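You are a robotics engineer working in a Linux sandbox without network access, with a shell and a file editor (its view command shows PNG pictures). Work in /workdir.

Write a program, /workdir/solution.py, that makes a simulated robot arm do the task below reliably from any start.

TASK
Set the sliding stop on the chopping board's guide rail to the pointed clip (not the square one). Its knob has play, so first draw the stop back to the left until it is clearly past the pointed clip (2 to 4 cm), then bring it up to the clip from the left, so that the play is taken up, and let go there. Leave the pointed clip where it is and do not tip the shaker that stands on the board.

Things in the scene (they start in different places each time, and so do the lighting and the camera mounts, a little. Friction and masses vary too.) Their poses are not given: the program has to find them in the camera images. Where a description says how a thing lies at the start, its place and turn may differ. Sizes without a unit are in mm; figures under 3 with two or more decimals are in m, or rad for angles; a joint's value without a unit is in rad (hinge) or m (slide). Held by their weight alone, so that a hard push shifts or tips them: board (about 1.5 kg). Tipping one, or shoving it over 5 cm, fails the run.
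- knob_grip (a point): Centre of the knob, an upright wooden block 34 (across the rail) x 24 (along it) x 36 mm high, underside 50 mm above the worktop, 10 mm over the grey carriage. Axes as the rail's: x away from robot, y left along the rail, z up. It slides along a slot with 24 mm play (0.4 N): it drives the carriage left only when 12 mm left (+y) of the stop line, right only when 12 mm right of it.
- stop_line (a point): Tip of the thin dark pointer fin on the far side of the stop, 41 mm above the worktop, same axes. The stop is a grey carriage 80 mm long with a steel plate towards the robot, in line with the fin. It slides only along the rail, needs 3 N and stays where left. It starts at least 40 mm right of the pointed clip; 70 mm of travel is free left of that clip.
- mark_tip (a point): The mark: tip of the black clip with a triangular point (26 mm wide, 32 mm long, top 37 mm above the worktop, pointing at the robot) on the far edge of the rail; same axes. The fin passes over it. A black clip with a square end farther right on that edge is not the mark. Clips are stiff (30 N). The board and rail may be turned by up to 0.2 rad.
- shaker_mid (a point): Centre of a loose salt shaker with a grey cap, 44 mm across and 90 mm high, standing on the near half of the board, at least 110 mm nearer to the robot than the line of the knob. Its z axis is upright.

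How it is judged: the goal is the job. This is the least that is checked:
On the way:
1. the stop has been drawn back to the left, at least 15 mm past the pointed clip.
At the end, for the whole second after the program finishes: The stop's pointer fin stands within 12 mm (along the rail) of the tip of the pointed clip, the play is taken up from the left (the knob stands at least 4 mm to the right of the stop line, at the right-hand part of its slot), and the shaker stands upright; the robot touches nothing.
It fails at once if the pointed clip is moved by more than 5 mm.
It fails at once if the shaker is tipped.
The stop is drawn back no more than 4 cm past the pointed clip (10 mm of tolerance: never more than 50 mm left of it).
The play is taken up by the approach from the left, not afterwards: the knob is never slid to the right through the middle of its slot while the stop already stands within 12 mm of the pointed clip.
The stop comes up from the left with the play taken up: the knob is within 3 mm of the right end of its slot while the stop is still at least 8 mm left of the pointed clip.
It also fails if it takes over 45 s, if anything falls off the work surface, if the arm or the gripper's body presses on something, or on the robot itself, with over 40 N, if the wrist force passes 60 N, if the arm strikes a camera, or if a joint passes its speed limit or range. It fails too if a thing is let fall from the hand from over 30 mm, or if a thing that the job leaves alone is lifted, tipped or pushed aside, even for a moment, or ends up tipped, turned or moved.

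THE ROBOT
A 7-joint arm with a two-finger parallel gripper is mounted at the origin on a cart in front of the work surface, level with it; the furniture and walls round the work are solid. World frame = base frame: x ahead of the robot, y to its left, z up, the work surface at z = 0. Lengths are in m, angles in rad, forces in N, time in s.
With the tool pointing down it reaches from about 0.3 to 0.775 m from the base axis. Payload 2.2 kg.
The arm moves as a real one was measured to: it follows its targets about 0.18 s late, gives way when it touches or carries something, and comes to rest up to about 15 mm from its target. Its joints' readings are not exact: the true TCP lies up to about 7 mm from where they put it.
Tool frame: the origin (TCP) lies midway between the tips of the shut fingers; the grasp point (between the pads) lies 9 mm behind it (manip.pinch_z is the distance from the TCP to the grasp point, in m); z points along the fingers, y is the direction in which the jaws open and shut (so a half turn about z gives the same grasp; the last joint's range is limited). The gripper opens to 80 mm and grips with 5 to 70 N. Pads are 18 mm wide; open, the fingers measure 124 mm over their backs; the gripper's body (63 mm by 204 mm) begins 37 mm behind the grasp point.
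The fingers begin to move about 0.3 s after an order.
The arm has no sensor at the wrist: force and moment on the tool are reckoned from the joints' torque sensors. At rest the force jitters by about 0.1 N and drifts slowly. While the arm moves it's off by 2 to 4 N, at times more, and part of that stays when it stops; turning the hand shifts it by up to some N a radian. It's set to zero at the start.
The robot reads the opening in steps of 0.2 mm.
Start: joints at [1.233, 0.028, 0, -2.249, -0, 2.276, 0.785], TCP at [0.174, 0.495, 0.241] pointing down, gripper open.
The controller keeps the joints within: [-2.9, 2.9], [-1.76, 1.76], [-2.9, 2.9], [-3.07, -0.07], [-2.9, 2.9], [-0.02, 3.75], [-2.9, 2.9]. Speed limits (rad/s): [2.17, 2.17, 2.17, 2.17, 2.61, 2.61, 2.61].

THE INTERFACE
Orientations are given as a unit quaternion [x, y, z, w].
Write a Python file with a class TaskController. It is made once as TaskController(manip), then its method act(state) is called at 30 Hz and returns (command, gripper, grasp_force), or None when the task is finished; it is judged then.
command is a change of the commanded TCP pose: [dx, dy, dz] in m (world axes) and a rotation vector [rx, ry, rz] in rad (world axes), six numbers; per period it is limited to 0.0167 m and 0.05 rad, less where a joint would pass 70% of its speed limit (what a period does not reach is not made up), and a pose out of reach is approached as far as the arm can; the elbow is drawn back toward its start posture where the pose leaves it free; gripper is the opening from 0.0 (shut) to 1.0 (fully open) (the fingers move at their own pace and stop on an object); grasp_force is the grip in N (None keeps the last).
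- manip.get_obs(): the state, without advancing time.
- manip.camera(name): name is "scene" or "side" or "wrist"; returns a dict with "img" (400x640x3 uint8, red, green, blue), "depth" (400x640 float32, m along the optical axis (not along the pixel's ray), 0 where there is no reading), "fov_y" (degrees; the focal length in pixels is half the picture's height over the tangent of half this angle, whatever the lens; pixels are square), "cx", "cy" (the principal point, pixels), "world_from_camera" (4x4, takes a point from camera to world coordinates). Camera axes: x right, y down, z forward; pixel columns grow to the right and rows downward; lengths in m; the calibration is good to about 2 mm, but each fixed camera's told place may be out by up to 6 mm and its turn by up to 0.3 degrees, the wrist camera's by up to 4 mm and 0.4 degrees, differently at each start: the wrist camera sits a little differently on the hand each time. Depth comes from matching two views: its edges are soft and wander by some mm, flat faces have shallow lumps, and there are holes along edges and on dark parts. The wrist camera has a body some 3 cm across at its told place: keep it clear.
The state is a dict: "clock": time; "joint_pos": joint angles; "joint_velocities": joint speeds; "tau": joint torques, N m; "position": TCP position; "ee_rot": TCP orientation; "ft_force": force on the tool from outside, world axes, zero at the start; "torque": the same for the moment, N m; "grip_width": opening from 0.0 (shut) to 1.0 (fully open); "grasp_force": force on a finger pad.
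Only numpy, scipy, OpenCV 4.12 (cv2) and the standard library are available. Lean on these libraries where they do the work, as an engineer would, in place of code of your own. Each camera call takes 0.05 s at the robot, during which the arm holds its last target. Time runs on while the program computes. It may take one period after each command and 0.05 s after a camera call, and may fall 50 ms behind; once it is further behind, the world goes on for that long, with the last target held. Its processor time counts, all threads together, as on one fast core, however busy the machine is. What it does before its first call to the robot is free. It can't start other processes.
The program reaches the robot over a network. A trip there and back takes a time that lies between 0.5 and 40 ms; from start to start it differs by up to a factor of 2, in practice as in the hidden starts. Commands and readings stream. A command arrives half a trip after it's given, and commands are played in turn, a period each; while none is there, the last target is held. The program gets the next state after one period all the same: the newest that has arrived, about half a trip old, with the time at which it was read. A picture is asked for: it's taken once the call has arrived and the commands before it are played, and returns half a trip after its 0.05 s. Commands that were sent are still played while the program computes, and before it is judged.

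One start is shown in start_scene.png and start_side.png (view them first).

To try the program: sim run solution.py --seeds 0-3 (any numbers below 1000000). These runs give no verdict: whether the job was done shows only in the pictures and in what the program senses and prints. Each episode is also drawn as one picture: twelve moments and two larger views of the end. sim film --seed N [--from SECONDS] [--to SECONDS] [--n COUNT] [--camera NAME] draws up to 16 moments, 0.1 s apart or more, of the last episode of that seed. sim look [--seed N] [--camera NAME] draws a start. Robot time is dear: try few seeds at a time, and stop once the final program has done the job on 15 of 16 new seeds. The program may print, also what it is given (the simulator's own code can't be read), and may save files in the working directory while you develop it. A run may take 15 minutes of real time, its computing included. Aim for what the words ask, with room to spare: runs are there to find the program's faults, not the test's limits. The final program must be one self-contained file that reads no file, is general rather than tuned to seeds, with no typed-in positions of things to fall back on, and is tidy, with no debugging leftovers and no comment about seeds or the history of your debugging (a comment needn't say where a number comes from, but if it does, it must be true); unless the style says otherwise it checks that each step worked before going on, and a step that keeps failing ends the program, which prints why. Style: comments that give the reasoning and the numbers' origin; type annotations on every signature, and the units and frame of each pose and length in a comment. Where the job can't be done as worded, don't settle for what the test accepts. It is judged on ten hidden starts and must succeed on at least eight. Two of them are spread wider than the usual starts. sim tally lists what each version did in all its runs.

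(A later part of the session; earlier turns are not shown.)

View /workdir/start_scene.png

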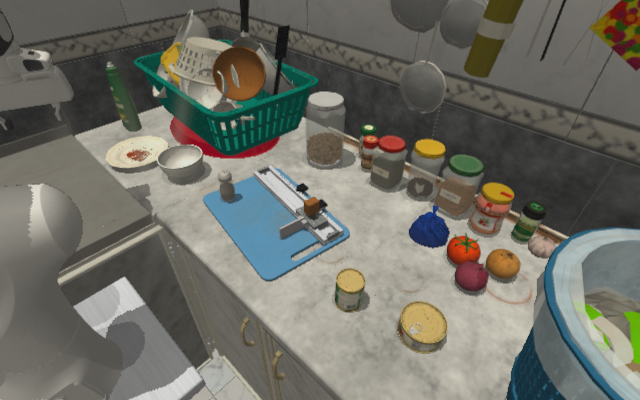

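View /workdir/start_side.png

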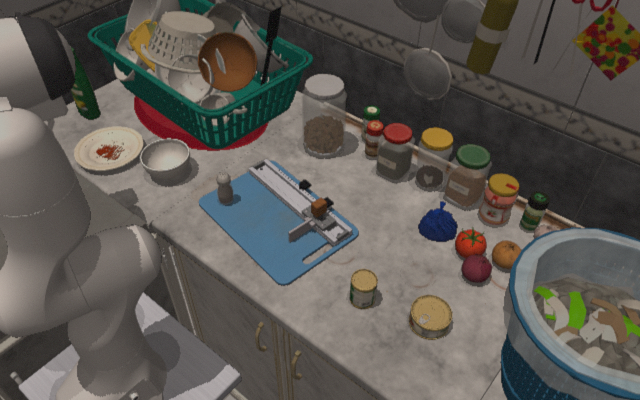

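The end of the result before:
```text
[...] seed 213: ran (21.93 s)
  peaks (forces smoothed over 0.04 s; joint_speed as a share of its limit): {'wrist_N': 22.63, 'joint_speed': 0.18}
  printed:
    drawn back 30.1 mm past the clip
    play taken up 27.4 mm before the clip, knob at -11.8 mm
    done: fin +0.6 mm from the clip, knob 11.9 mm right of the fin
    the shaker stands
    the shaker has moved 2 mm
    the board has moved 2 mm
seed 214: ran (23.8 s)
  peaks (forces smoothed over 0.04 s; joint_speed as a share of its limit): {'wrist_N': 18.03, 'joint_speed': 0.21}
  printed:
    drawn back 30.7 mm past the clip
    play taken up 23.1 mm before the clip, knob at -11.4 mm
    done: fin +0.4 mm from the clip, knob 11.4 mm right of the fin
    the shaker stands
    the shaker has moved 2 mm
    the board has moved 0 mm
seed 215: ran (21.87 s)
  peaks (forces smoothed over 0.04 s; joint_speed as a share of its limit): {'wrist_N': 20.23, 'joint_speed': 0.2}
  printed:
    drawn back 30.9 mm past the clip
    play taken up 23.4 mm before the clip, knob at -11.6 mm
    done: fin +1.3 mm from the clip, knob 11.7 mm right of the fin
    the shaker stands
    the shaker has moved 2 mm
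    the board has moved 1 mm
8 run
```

```bash
cd /workdir; python3 -c "
import cv2,glob,numpy as np
a=[cv2.imread(glob.glob(f'pics/film_*_{s}.png')[0])[675:] for s in range(200,216)]
t=[np.hstack([cv2.resize(x[:,:600],(340,255),interpolation=3),cv2.resize(x[130:400,760:1050],(274,255))]) for x in a]
cv2.imwrite('m.png',np.vstack([np.hstack(t[i:i+4]) for i in range(0,16,4)]))"; sim tally; cat solution.py
```

View /workdir/m.png

```text
version 1, dev/p0.py: 1 runs, on seeds 0; peak wrist force 0 N, highest fall 0 mm, largest shift of a thing to be left alone 0 mm
version 2, dev/p1.py: 1 runs, on seeds 0; peak wrist force 7 N, highest fall 0 mm, largest shift of a thing to be left alone 4 mm
version 3, dev/run.py: 3 runs, on seeds 0-2; peak wrist force 8 N, highest fall 0 mm, largest shift of a thing to be left alone 24 mm
version 4, dev/run.py: 1 runs, on seeds 0; peak wrist force 12 N, highest fall 0 mm, largest shift of a thing to be left alone 5 mm
version 5, dev/run.py: 2 runs, on seeds 0-1; peak wrist force 18 N, highest fall 0 mm, largest shift of a thing to be left alone 2 mm
version 6, dev/run.py: 6 runs, on seeds 1,3-7; peak wrist force 22 N, highest fall 0 mm, largest shift of a thing to be left alone 2 mm
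version 7, solution.py: 6 runs, on seeds 100-105; peak wrist force 22 N, highest fall 0 mm, largest shift of a thing to be left alone 1 mm
version 8, dev/run.py: 1 runs, on seeds 102; peak wrist force 1 N, highest fall 0 mm, largest shift of a thing to be left alone 0 mm
version 9, solution.py as it stands: 16 runs, on seeds 200-215; peak wrist force 23 N, highest fall 0 mm, largest shift of a thing to be left alone 3 mm
"""Set the sliding stop to the pointed clip, coming up to it from the left.

The fixed cameras only find board and shaker. The rest is measured with the wrist camera, which
rides on the far side of the hand and sees knob, fin and clip in one picture even while the knob is
held. Errors of the joints and of the camera mount cancel in distances taken within one picture, so
the stop is moved in steps, each one sized by the last picture.

The board lies loose and slides at about 6 N, little more than the stop needs. So while the knob is
held, only the motion along the rail is set by position. The other two directions are set by force:
no lean across the rail, and a steady press down, which anchors the board.

The shaker can stand in the path of the stop's steel plate. The stop is then drawn back less. If even
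that does not clear it, contact cannot be avoided: the plate meets the shaker low down and, moving
slowly, slides it aside upright. The program says so when this happens.

Units are m, rad, N and s. "World" is the robot's base frame. The "rail frame" is the world turned
about z by the rail's yaw: x across the rail, away from the robot; y along it, to the left; z up.
"""
from __future__ import annotations

from dataclasses import dataclass
from typing import Any, Generator, Iterator

import cv2
import numpy as np
from scipy.spatial.transform import Rotation

Steps = Iterator[np.ndarray]  # one command per period: world shift (m), world rotation vector (rad)
Picture = dict[str, Any]  # as returned by manip.camera

RATE = 30  # control periods per s
ACROSS, ALONG, UP = np.eye(3)  # unit vectors, rail frame

# Sizes from the task (m).
KNOB_HALF_LENGTH = 0.017  # across the rail
KNOB_WIDTH = 0.024  # along the rail, between the jaws
HALF_PLAY = 0.012
CARRIAGE_LENGTH = 0.080
CLIP_WIDTH = 0.026
JAW_SPAN = 0.080

# Heights above the board's face (m), measured in wrist depth pictures.
WALL_TOP, CLIP_TOP, CARRIAGE_TOP, KNOB_TOP = 0.020, 0.028, 0.031, 0.077
# Strips along the rail, as (from, to) in rail x beyond the knob's line (m), measured likewise.
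RAIL_STRIP = (-0.030, 0.045)  # both walls of the rail
CARRIAGE_STRIP = (0.013, 0.020)  # its far rim, whose ends neither knob nor fingers hide
FIN_STRIP = (0.027, 0.037)
CLIP_NOSE_STRIP = (0.028, 0.035)  # narrow on the pointed clip, full width on the square one
CLIP_BACK_STRIP = (0.044, 0.057)  # full width on both, and out of the fin's reach
PLATE_STRIP = (-0.093, -0.045)  # swept by the end of the steel plate (90 mm long), and 3 mm more
PLATE_HEIGHTS = (0.010, 0.040)  # m above the board, clear of the lumps in its face
KNOB_LINE_FROM_BOARD_EDGE = 0.185  # m from the board's near edge, measured likewise

SURVEY_HEIGHT = 0.20  # m, TCP world z: from here the whole rail fits in the wrist picture
HOVER = 0.035  # m, TCP above the knob's top: over twice the arm's 15 mm resting error
GRIP_DEPTH = 0.021  # m, TCP below the knob's top: pads on the knob, tips 25 mm over the carriage
GRIP_FORCE = 45.0  # N: the pads must carry the press by friction
PRESS = 15.0  # N down on the knob: the board's own weight again, which doubles its hold
FORCE_GAIN = 0.004  # m/s per N: on the arm's measured 0.5 N/mm, 2 rad/s, calm with a 0.18 s lag
MAX_LEAN = np.array([0.025, 0.0, 0.045])  # m, rail frame, from TCP to target: about 12 N and 22 N
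FORCE_LIMIT = 20.0  # N of change in one move: well over the 2 to 4 N error, half the 40 N allowed
BOARD_SHIFT_LIMIT = 0.025  # m along the rail: half of what the task allows

DRAW_BACK = 0.030  # m left of the clip: the middle of the 2 to 4 cm asked for
LEAST_DRAW_BACK = 0.023  # m: used when the shaker stands in the way of the stop's plate
DRAW_BACK_TOLERANCE = 0.0015  # m short of the goal, which still leaves it over 2 cm
PLATE_CLEARANCE = 0.004  # m from the stop line to the shaker: half the plate, and 2 mm of air
PLAY_CHECK_GAP = 0.014  # m left of the clip: the play must be gone before the last 8 mm
SET_TOLERANCE = 0.0012  # m: about what a picture can tell; the approach ends within this
ACCEPT_TOLERANCE = 0.005  # m: beyond this the setting is done again (the task allows 12 mm)
PLAY_TOLERANCE = 0.003  # m from the right end of the slot, as in the task
SLIDE_SPEED = 0.04  # m/s, mean speed with the knob held
SHAKER_SPEED = 0.025  # m/s, the same when the plate will meet the shaker
FREE_SPEED = 0.10  # m/s, mean speed of the open hand near the rail
TRAVEL_TIME = 3.0  # s for the swing to the board: joints stay near a quarter of their limit
LAST_RETRY_TIME = 23.0  # s: a further attempt takes about 20 s, and the job has 45 s
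ATTEMPTS = 3


class StepFailed(Exception):
    """A check on a step did not hold; the message says why."""


class BoardSlides(StepFailed):
    """The board is being dragged, which another attempt would only make worse."""


@dataclass
class RailView:
    """What one wrist picture shows. All lengths in m, rail frame."""

    knob: np.ndarray  # centre of the knob's top face
    stop: float  # y of the stop line
    clips: list[tuple[float, bool]]  # y of each clip in view, and whether it is pointed
    obstacles: np.ndarray  # y of the points that stand in the path of the stop's plate

    @property
    def play(self) -> float:
        """How far the knob stands left of the stop line (m); -HALF_PLAY at the slot's right end."""
        return float(self.knob[1] - self.stop)


def rail_axes(yaw: float) -> np.ndarray:
    """Matrix that takes rail-frame vectors to the world, for a rail turned by yaw (rad)."""
    return Rotation.from_euler("z", yaw).as_matrix()


def within(values: np.ndarray, bounds: tuple[float, float]) -> np.ndarray:
    """Mask of the values that lie between the bounds."""
    return (values > bounds[0]) & (values < bounds[1])


def extent(values: np.ndarray) -> tuple[float, float]:
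    """Middle and length of the range the values cover, stray ones left out."""
    low, high = np.percentile(values, [1, 99])
    return float(low + high) / 2, float(high - low)


def largest_blob(mask: np.ndarray, name: str) -> np.ndarray:
    """The largest connected part of a pixel mask, taken to be the named thing."""
    count, labels, stats, _ = cv2.connectedComponentsWithStats(mask.astype(np.uint8))
    areas = stats[1:, cv2.CC_STAT_AREA]
    if count < 2 or areas.max() < 200:  # pixels; board and knob cover over a thousand
        raise StepFailed(f"the {name} is not in the picture")
    return labels == 1 + np.argmax(areas)


def world_points(picture: Picture) -> np.ndarray:
    """World point (m) of each pixel; NaN where the depth has a hole."""
    depth = picture["depth"]
    # Holes are small and scattered (dark clips, edges), so the nearest reading close by fills them.
    nearest = cv2.erode(np.where(depth > 0, depth, np.float32(np.inf)), np.ones((3, 3), np.uint8))
    depth = np.where(depth > 0, depth, np.where(nearest < 10.0, nearest, np.nan))
    rows, columns = np.indices(depth.shape, dtype=np.float32)
    focal = depth.shape[0] / 2 / np.tan(np.radians(picture["fov_y"]) / 2)
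    local = np.dstack([(columns - picture["cx"]) * depth / focal,
                       (rows - picture["cy"]) * depth / focal, depth]).astype(np.float32)
    return cv2.transform(local, picture["world_from_camera"][:3])


def colour_mask(picture: Picture, hues: tuple[int, int], saturation: int) -> np.ndarray:
    """Pixels of these OpenCV hues and at least this saturation, in light or in shadow."""
    hsv = cv2.cvtColor(picture["img"], cv2.COLOR_RGB2HSV)
    return cv2.inRange(hsv, (hues[0], saturation, 20), (hues[1], 255, 255)) > 0


def board_mask(picture: Picture, points: np.ndarray) -> np.ndarray:
    """Pixels on the board: blue, and at worktop level give or take the cameras' errors."""
    return colour_mask(picture, (90, 116), 55) & within(points[..., 2], (-0.015, 0.030))


def find_board(picture: Picture) -> tuple[np.ndarray, float]:
    """From a fixed camera: the middle of the knob's line (m, world, z = 0) and its yaw (rad)."""
    points = world_points(picture)
    face = points[largest_blob(board_mask(picture, points), "board")]
    angle = np.radians(cv2.minAreaRect(np.ascontiguousarray(face[:, :2]))[2])
    yaw = float((angle + np.pi / 4) % (np.pi / 2) - np.pi / 4)  # the side nearer to world y
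    face = face @ rail_axes(yaw)
    middle, length = extent(face[:, 1])
    if not 0.30 < length < 0.42:  # the board measures 0.37 m along the rail
        raise StepFailed(f"the blue patch is {length:.2f} m long, which is not the board")
    line = np.percentile(face[:, 0], 1) + KNOB_LINE_FROM_BOARD_EDGE
    return rail_axes(yaw) @ [line, middle, 0.0], yaw


def find_shaker(picture: Picture, middle: np.ndarray, yaw: float) -> np.ndarray | None:
    """From a fixed camera: the standing shaker's cap (m, rail frame, from middle), or None.

    middle (m, world) and yaw (rad) are as find_board gives them.
    """
    points = (world_points(picture).reshape(-1, 3) - middle) @ rail_axes(yaw)
    # Standing, it reaches 0.10 m; lying, 0.055 m. Nothing else is so high between rail and edge.
    cap = points[within(points[:, 0], (-KNOB_LINE_FROM_BOARD_EDGE, -0.045))
                 & (np.abs(points[:, 1]) < 0.18) & within(points[:, 2], (0.075, 0.110))]
    return np.median(cap, axis=0) if len(cap) > 30 else None


def levelled(picture: Picture) -> tuple[np.ndarray, np.ndarray, np.ndarray]:
    """From the wrist camera: world points, their heights over the board, and the knob top's points.

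    Joint and mount errors lift and tilt the cloud by more than the 3 mm that part the clips from
    the carriage, so heights are taken from a plane fitted to the board. All in m.
    """
    points = world_points(picture)
    face = points[board_mask(picture, points)][::10]
    if len(face) < 300:
        raise StepFailed("the wrist camera does not see the board")
    design = np.c_[face[:, :2], np.ones(len(face))]
    keep = np.ones(len(face), bool)
    for _ in range(3):  # drop the soft edges and fit again
        plane = np.linalg.lstsq(design[keep], face[keep, 2], rcond=None)[0]
        residual = np.abs(design @ plane - face[:, 2])
        keep = residual < 3 * np.median(residual)
    heights = points[..., 2] - points[..., :2] @ plane[:2] - plane[2]
    wood = colour_mask(picture, (4, 19), 90) & (np.abs(heights - KNOB_TOP) < 0.005)
    # Only the board has blue on every side, which rules out onions, tins and the like beside it.
    outline = cv2.convexHull(np.ascontiguousarray(face[keep, :2]))
    rows, columns = np.nonzero(wood)
    edges = np.roll(outline[:, 0], -1, axis=0) - outline[:, 0]
    offsets = points[rows, columns, None, :2] - outline[:, 0]
    inside = (edges[:, 0] * offsets[..., 1] - edges[:, 1] * offsets[..., 0] > 0).all(axis=1)
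    wood[rows[~inside], columns[~inside]] = False
    valid = np.isfinite(heights)
    return points[valid], heights[valid], points[largest_blob(wood, "knob")]


def locate_knob(top: np.ndarray) -> np.ndarray:
    """Centre of the knob's top face from points on it (m, rail frame)."""
    # Close up, the near edge is out of the picture; the far one never is.
    return np.array([np.percentile(top[:, 0], 99) - KNOB_HALF_LENGTH,
                     extent(top[:, 1])[0], np.median(top[:, 2])])


def measure_yaw(picture: Picture, rough_yaw: float) -> float:
    """The rail's yaw (rad, world): the direction in which its two walls look thinnest."""
    points, heights, top = levelled(picture)
    walls = points[np.abs(heights - WALL_TOP) < 0.002] @ rail_axes(rough_yaw)
    walls -= locate_knob(top @ rail_axes(rough_yaw))
    walls = walls[within(walls[:, 0], RAIL_STRIP)]
    if len(walls) < 1000:
        raise StepFailed("the wrist camera does not see the rail")
    turns = np.arange(-0.06, 0.06, 0.001)  # rad; the rough yaw is good to about 0.02
    sharpness = [np.square(np.histogram(walls[:, 0] + turn * walls[:, 1], 120, (-0.06, 0.06))[0]).sum()
                 for turn in turns]
    return rough_yaw + float(turns[np.argmax(sharpness)])


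def runs(values: np.ndarray) -> list[np.ndarray]:
    """Split positions along the rail (m) into the solid stretches they cover."""
    if len(values) == 0:
        return []
    cells = ((values - values.min()) / 0.002).astype(int)
    counts = np.bincount(cells)
    solid = counts > 0.2 * np.percentile(counts[cells], 50)  # soft edges leave thin trails
    _, labels = cv2.connectedComponents(solid.astype(np.uint8)[None])
    return [values[labels[0, cells] == label] for label in range(1, labels.max() + 1)]


def read_rail(picture: Picture, yaw: float) -> RailView:
    """Find knob, stop line and clips in a wrist picture of a rail with this yaw (rad, world)."""
    points, heights, top = levelled(picture)
    knob = locate_knob(top @ rail_axes(yaw))
    points = points @ rail_axes(yaw)
    across, along = points[:, 0] - knob[0], points[:, 1]

    # The fin stands in the middle of the carriage, which is larger and so is found first.
    rim = along[within(across, CARRIAGE_STRIP) & (np.abs(heights - CARRIAGE_TOP) < 0.004)
                & (np.abs(along - knob[1]) < CARRIAGE_LENGTH / 2 + HALF_PLAY + 0.005)]
    stop, length = extent(rim) if len(rim) > 100 else (0.0, 0.0)
    if abs(length - CARRIAGE_LENGTH) > 0.011:  # soft edges take up to 5 mm off it
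        raise StepFailed(f"the carriage looks {length * 1e3:.0f} mm long")
    fin = along[within(across, FIN_STRIP) & within(heights, (CARRIAGE_TOP, CARRIAGE_TOP + 0.008))
                & (np.abs(along - stop) < 0.005)]
    if len(fin) > 50:  # from afar the thin fin melts into what lies under it
        stop = float(np.median(fin))

    at_clip_height = within(heights, (CLIP_TOP - 0.003, CLIP_TOP + 0.008))
    noses = along[at_clip_height & within(across, CLIP_NOSE_STRIP)]
    clips = []
    for back in runs(along[at_clip_height & within(across, CLIP_BACK_STRIP)]):
< truncated lines 270-287 >
...Runs the job as a generator that yields one command per control period."""

    def __init__(self, manip: Any) -> None:
        self.manip = manip
        self.state: dict[str, Any] = {}
        self.target = np.zeros(3)  # commanded TCP position (m, world)
        self.attitude = Rotation.identity()  # commanded TCP orientation (world)
        self.opening = 1.0
        self.yaw = 0.0  # of the rail (rad, world)
        self.mark: float | None = None  # y of the pointed clip as last seen (m, rail frame)
        self.first_mark = 0.0  # the same, as first seen
        self.draw = DRAW_BACK  # how far past the clip the stop is to go (m)
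        self.slide_speed = SLIDE_SPEED
        self.wanted_force: np.ndarray | None = None  # reading to hold while pressing (N, rail frame)
        self.job = self.run()

    def act(self, state: dict[str, Any]) -> tuple[np.ndarray, float, float] | None:
        """The next command, or None once the job has ended."""
        self.state = state
        command = next(self.job, None)
        return None if command is None else (command, self.opening, GRIP_FORCE)

    # Motion

    def tcp(self) -> np.ndarray:
        """Measured TCP position (m, rail frame)."""
        return self.state["position"] @ rail_axes(self.yaw)

    def commanded(self) -> np.ndarray:
        """Commanded TCP position (m, rail frame)."""
        return self.target @ rail_axes(self.yaw)

    def force(self) -> np.ndarray:
        """Reading of the force on the tool (N, rail frame); only its changes mean much."""
        return self.state["ft_force"] @ rail_axes(self.yaw)

    def step(self, shift: np.ndarray, turn: np.ndarray) -> np.ndarray:
        """One period's command for a shift (m, world) and a turn (rad, world), the press added."""
        if self.wanted_force is not None:
            lean = self.commanded() - self.tcp()
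            change = FORCE_GAIN / RATE * (self.force() - self.wanted_force)
            # The bound stops a wind-up, and leaves the direction along the rail alone.
            change = np.clip(change, np.minimum(-MAX_LEAN - lean, 0), np.maximum(MAX_LEAN - lean, 0))
            shift = shift + rail_axes(self.yaw) @ (change * (ACROSS + UP))
        self.target = self.target + shift
        self.attitude = Rotation.from_rotvec(turn) * self.attitude
        return np.r_[shift, turn]

    def wait(self, duration: float) -> Steps:
        """Stay in place for this many seconds."""
        for _ in range(round(duration * RATE)):
            yield self.step(np.zeros(3), np.zeros(3))

    def settle(self) -> Steps:
        """Wait out the arm's 0.18 s lag, then until it moves under 0.3 mm in 0.1 s."""
        yield from self.wait(0.2)
        for _ in range(10):
            before = self.tcp()
            yield from self.wait(0.1)
            if np.linalg.norm(self.tcp() - before) < 0.0003:
                return

    def move(self, goal: np.ndarray, duration: float, guarded: bool = True) -> Steps:
        """Go straight to goal (m, rail frame) in duration (s), ending with jaws along the rail."""
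        shift = rail_axes(self.yaw) @ goal - self.target
        upright = Rotation.from_euler("xz", [np.pi, self.yaw])  # camera on the far side
        turn = (upright * self.attitude.inv()).as_rotvec()
        force = self.force()
        phase = np.linspace(0.0, 1.0, round(duration * RATE) + 1)
        for share in np.diff(phase ** 2 * (3 - 2 * phase)):  # starts and ends at rest
            if guarded and np.linalg.norm(self.force() - force) > FORCE_LIMIT:
                raise StepFailed("the hand met resistance")
            yield self.step(share * shift, share * turn)
        yield from self.settle()

    def glide(self, goal: np.ndarray, speed: float) -> Steps:
        """Move to goal (m, rail frame) at about this speed (m/s), short steps more gently."""
        yield from self.move(goal, 0.3 + float(np.linalg.norm(goal - self.commanded())) / speed)

    def set_jaws(self, opening: float) -> Steps:
        """Order an opening (0 to 1) and wait until the fingers have stopped."""
        self.opening = opening
        yield from self.wait(0.6)  # they only begin after 0.3 s
        for _ in range(15):
            before = self.state["grip_width"]
            yield from self.wait(0.1)
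            if abs(self.state["grip_width"] - before) * JAW_SPAN < 0.0005:
                return

    # Sensing

    def look(self) -> Generator[np.ndarray, None, RailView]:
        """Read the rail with the wrist camera; a bad picture is taken again, twice at most."""
        for _ in range(3):
            try:
                return read_rail(self.manip.camera("wrist"), self.yaw)
            except StepFailed as fault:
                reason = str(fault)
            yield from self.wait(0.1)
        raise StepFailed(reason)

    def gauge(self) -> Generator[np.ndarray, None, tuple[float, float]]:
        """How far the stop is left of the pointed clip, and the knob left of the stop (m)."""
        for _ in range(3):
            view = yield from self.look()
            # The fin can hide the point; then the clip is known by its place, as no other clip
            # can be within half a clip's width of that.
            for clip, pointed in sorted(view.clips, key=lambda seen: abs(seen[0] - self.mark)):
                if abs(clip - self.mark) < (2 * BOARD_SHIFT_LIMIT if pointed else CLIP_WIDTH / 2):
                    self.mark = clip
                    if abs(clip - self.first_mark) > BOARD_SHIFT_LIMIT:
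                        raise BoardSlides("the board slides along with the stop")
                    return view.stop - clip, view.play
        raise StepFailed("the pointed clip is no longer where it was seen")

    def check_grip(self) -> None:
        """Fail unless the jaws stand as far apart as the knob is wide."""
        width = self.state["grip_width"] * JAW_SPAN
        if abs(width - KNOB_WIDTH) > 0.004:
            raise StepFailed(f"the jaws are {width * 1e3:.0f} mm apart, so not on the knob")

    # The steps of the job

    def find_work(self) -> tuple[str, np.ndarray, np.ndarray | None]:
        """Set the rough yaw; return the camera used, and its find_board and find_shaker places."""
        faults = []
        for name in ("scene", "side"):
            picture = self.manip.camera(name)
            try:
                middle, self.yaw = find_board(picture)
                return name, middle, find_shaker(picture, middle, self.yaw)
            except StepFailed as fault:
                faults.append(f"{name} camera: {fault}")
        raise StepFailed("; ".join(faults))

    def survey(self, place: np.ndarray) -> Generator[np.ndarray, None, RailView]:
        """Look down on the whole rail from place (m, world) and pick out the pointed clip."""
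        far = np.linalg.norm(place - self.target) > 0.3
        # The force reading shifts by several N as the hand turns, so this high move is unguarded.
        yield from self.move(place @ rail_axes(self.yaw), TRAVEL_TIME if far else 1.2, guarded=False)
        if self.mark is not None:
            return (yield from self.look())
        self.yaw = measure_yaw(self.manip.camera("wrist"), self.yaw)
        view = yield from self.look()
        pointed = [clip for clip, is_pointed in view.clips if is_pointed]
        if len(pointed) != 1:
            raise StepFailed(f"{len(pointed)} of the {len(view.clips)} clips seen are pointed")
        if pointed[0] - view.stop < 0.030:  # the task says 40 mm or more
            raise StepFailed("the pointed clip is not left of the stop")
        self.mark = self.first_mark = pointed[0]
        room = plate_room(view, self.mark)
        self.draw = float(np.clip(room, LEAST_DRAW_BACK, DRAW_BACK))
        if room < LEAST_DRAW_BACK:
            print("the shaker stands in the path of the stop's plate, which may have to slide it")
            self.slide_speed = SHAKER_SPEED
        return view

    def grasp_knob(self, knob: np.ndarray) -> Generator[np.ndarray, None, RailView]:
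        """Take the knob (top centre in m, rail frame) by the faces that push it along the rail."""
        yield from self.glide(knob + HOVER * UP, FREE_SPEED)
        view = yield from self.look()
        for _ in range(3):
            # Shifting the target by the miss that is seen also makes up for the arm's own error.
            miss = view.knob - GRIP_DEPTH * UP - self.tcp()
            yield from self.glide(self.commanded() + miss, FREE_SPEED)
            view = yield from self.look()
            if np.abs(view.knob - GRIP_DEPTH * UP - self.tcp()).max() < 0.005:  # pads stay on it
                break
        else:
            raise StepFailed("the hand does not come to rest round the knob")
        free_force = self.force()
        yield from self.set_jaws(0.0)
        self.check_grip()
        yield from self.press_down(free_force)
        return (yield from self.look())

    def press_down(self, free_force: np.ndarray) -> Steps:
        """Start pressing on the held knob; free_force is the free hand's reading (N, rail frame)."""
        height = self.tcp()[2]
        self.wanted_force = free_force + PRESS * UP
        for _ in range(30):
            yield from self.wait(0.1)
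            if height - self.tcp()[2] > 0.008:
                raise StepFailed("the pads slip down the knob")
            if self.force()[2] - free_force[2] > 0.75 * PRESS:  # the rest builds up on the way
                return
        raise StepFailed("the press on the knob does not build up")

    def drive_knob(self, distance: float) -> Steps:
        """Start the held knob on a stroke of distance (m, along the rail, positive to the left).

        The goal counts from where the hand really is, so friction leaves the stroke some mm
        short, never long.
        """
        yield from self.nudge_knob(self.tcp()[1] + distance - self.commanded()[1])

    def nudge_knob(self, distance: float) -> Steps:
        """Carry the stroke on by distance (m, along the rail), keeping the arm's push on it."""
        yield from self.glide(self.commanded() + distance * ALONG, self.slide_speed)
        self.check_grip()

    def draw_back(self, knob: float) -> Generator[np.ndarray, None, tuple[float, float]]:
        """Draw the stop left past the clip from knob y (m, rail frame); returns as gauge does."""
        yield from self.drive_knob(max(self.mark + self.draw + HALF_PLAY - knob, 0.0))
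        for _ in range(5):
            gap, play = yield from self.gauge()
            if gap > self.draw - DRAW_BACK_TOLERANCE:
                print(f"drawn back {gap * 1e3:.1f} mm past the clip")
                return gap, play
            yield from self.nudge_knob(self.draw - gap)
        raise StepFailed(f"the stop sticks {gap * 1e3:.0f} mm left of the clip")

    def bring_up(self, gap: float, play: float) -> Steps:
        """Take up the play, then push the stop right to the clip; gap and play as from gauge (m)."""
        yield from self.drive_knob(-(play + HALF_PLAY) - (gap - PLAY_CHECK_GAP))
        for _ in range(3):
            gap, play = yield from self.gauge()
            if play < PLAY_TOLERANCE - HALF_PLAY:
                break
            yield from self.nudge_knob(-(play + HALF_PLAY))
        else:
            raise StepFailed("the knob does not reach the right end of its slot")
        print(f"play taken up {gap * 1e3:.1f} mm before the clip, knob at {play * 1e3:.1f} mm")
        for _ in range(6):
            if gap < SET_TOLERANCE:
                break
            # Going back would undo the play, so long steps stop short and the last is a small one.
            yield from self.nudge_knob(-gap if gap < 0.005 else -0.8 * gap)
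            gap, play = yield from self.gauge()
        if abs(gap) > ACCEPT_TOLERANCE:
            raise StepFailed(f"the approach ended {gap * 1e3:+.0f} mm from the clip")

    def let_go(self) -> Steps:
        """Take the load off the arm, so that it does not spring; open; lift clear of the knob."""
        self.wanted_force = None
        yield from self.move(self.tcp(), 0.6, guarded=False)
        yield from self.set_jaws(1.0)
        if self.state["grip_width"] < 0.8:
            raise StepFailed("the hand does not open")
        yield from self.move(self.commanded() + (GRIP_DEPTH + HOVER) * UP, 0.8, guarded=False)

    def confirm(self) -> Steps:
        """With the hand clear, check that letting go has disturbed neither stop nor knob."""
        gap, play = yield from self.gauge()
        result = f"fin {gap * 1e3:+.1f} mm from the clip, knob {-play * 1e3:.1f} mm right of the fin"
        # Half way from the slot's middle to its end is 6 mm; the task asks for 4 mm.
        if abs(gap) > ACCEPT_TOLERANCE or play > -HALF_PLAY / 2:
            raise StepFailed(f"after letting go: {result}")
        print(f"done: {result}")

    def attempt(self, place: np.ndarray) -> Steps:
        """The whole setting once, starting with a look from place (m, world)."""
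        view = yield from self.survey(place)
        view = yield from self.grasp_knob(view.knob)
        gap, play = yield from self.draw_back(view.knob[1])
        yield from self.bring_up(gap, play)
        yield from self.let_go()
        yield from self.confirm()

    def set_stop(self, place: np.ndarray) -> Steps:
        """Make attempts from place (m, world), afresh after a failed step while time allows."""
        for _ in range(ATTEMPTS):
            try:
                yield from self.attempt(place)
                return
            except StepFailed as fault:
                last_fault = fault
                print(f"attempt failed: {fault}")
            yield from self.let_go()
            if isinstance(last_fault, BoardSlides) or self.state["clock"] > LAST_RETRY_TIME:
                break
        raise last_fault

    def check_surroundings(self, camera: str, middle: np.ndarray, shaker: np.ndarray | None) -> None:
        """Compare shaker and board with their places at the start, as find_work gave them."""
        picture = self.manip.camera(camera)
        shaker_now = find_shaker(picture, middle, self.yaw)
        if shaker_now is None:
            raise StepFailed("the shaker is not seen standing")
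        print("the shaker stands")
        if shaker is not None:
            print(f"the shaker has moved {np.linalg.norm((shaker_now - shaker)[:2]) * 1e3:.0f} mm")
        print(f"the board has moved {np.linalg.norm(find_board(picture)[0] - middle) * 1e3:.0f} mm")

    def run(self) -> Steps:
        """Do the job, or say why it cannot be done."""
        self.target = self.state["position"].copy()
        self.attitude = Rotation.from_quat(self.state["ee_rot"])
        try:
            camera, middle, shaker = self.find_work()
            yield from self.set_stop(middle + SURVEY_HEIGHT * UP)
            self.check_surroundings(camera, middle, shaker)
        except StepFailed as fault:
            print(f"giving up: {fault}")
```

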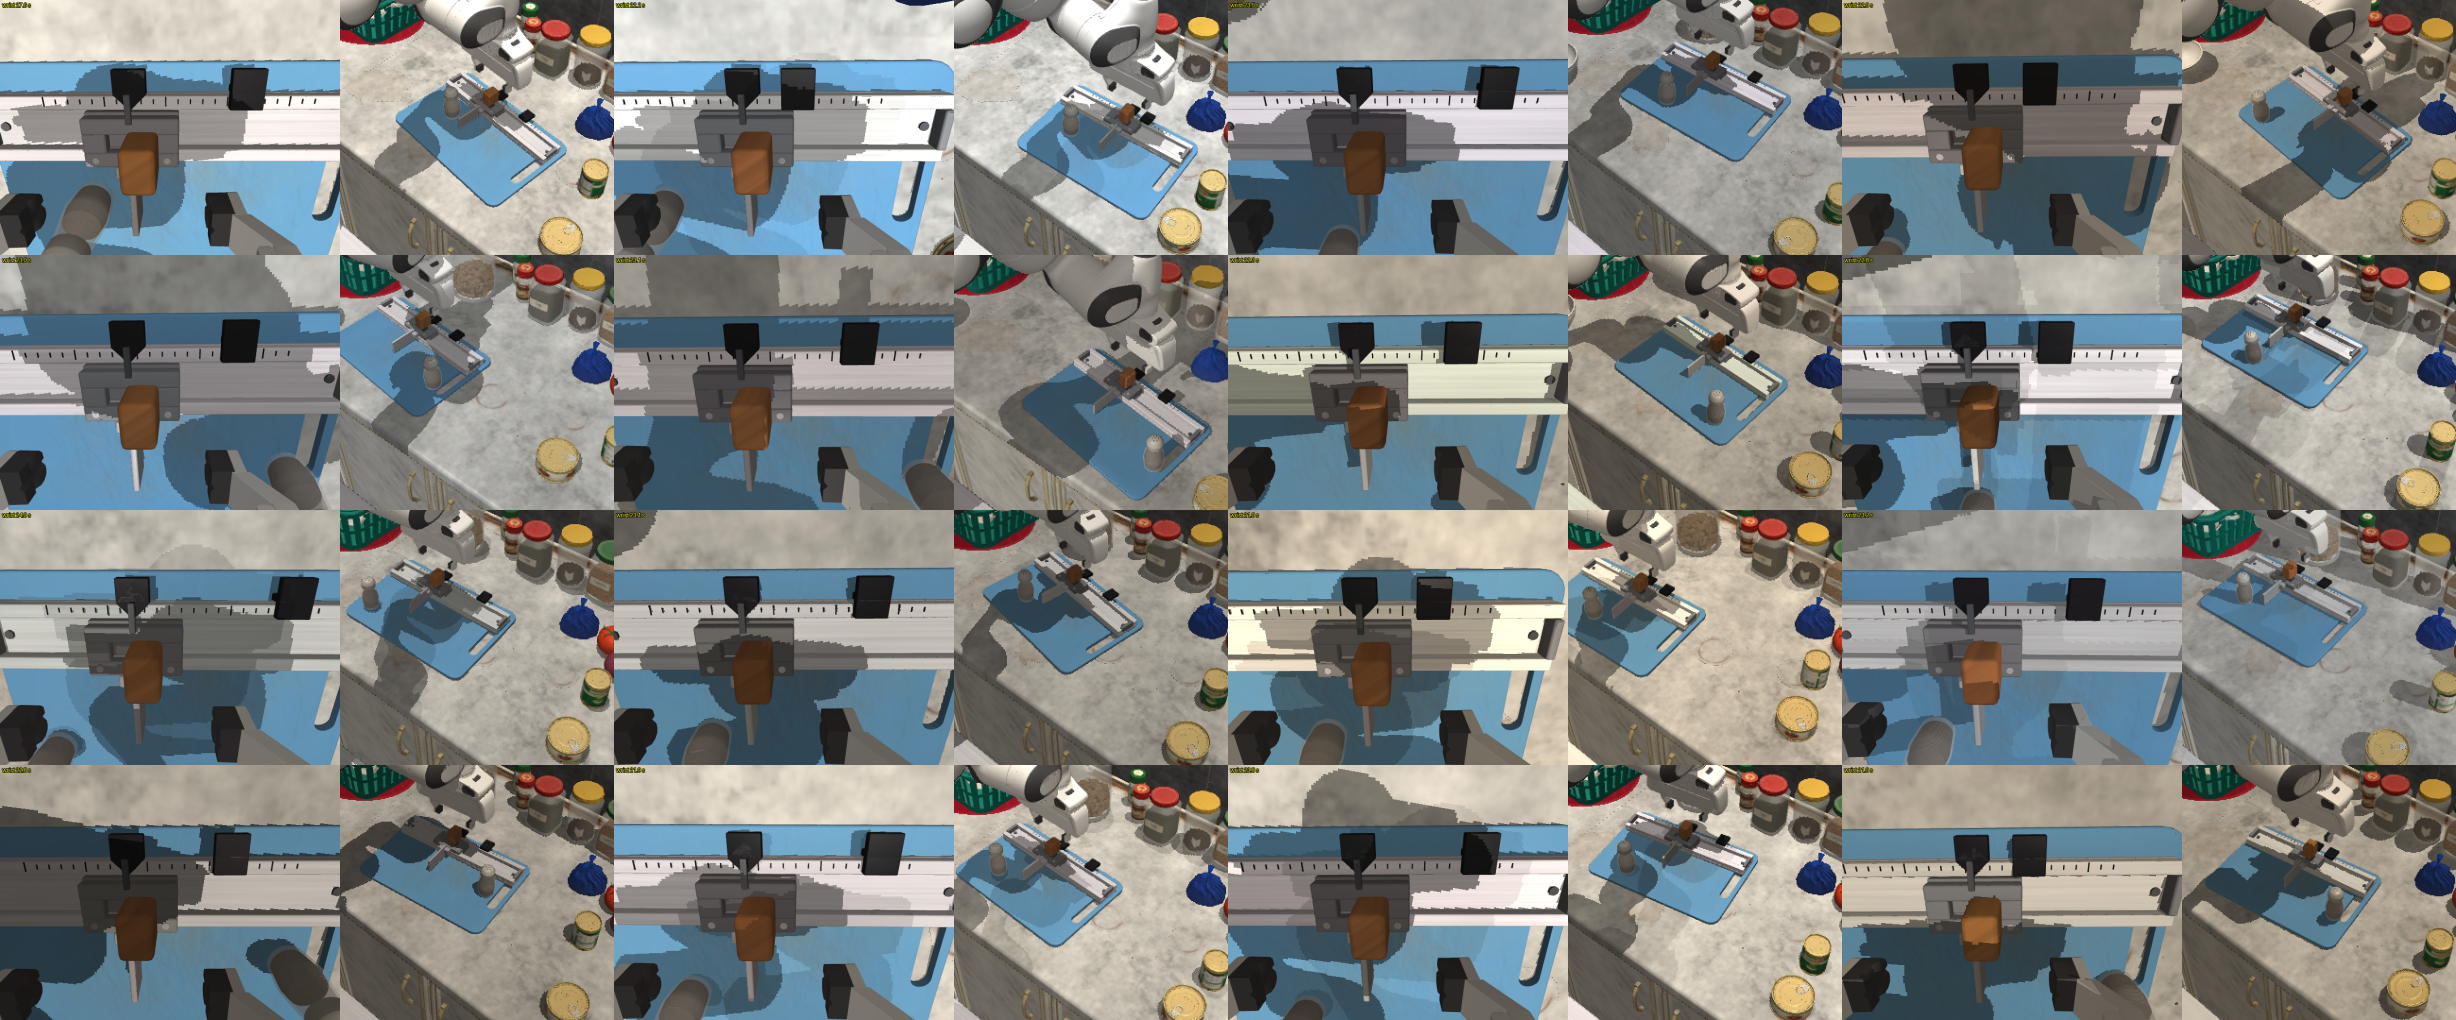

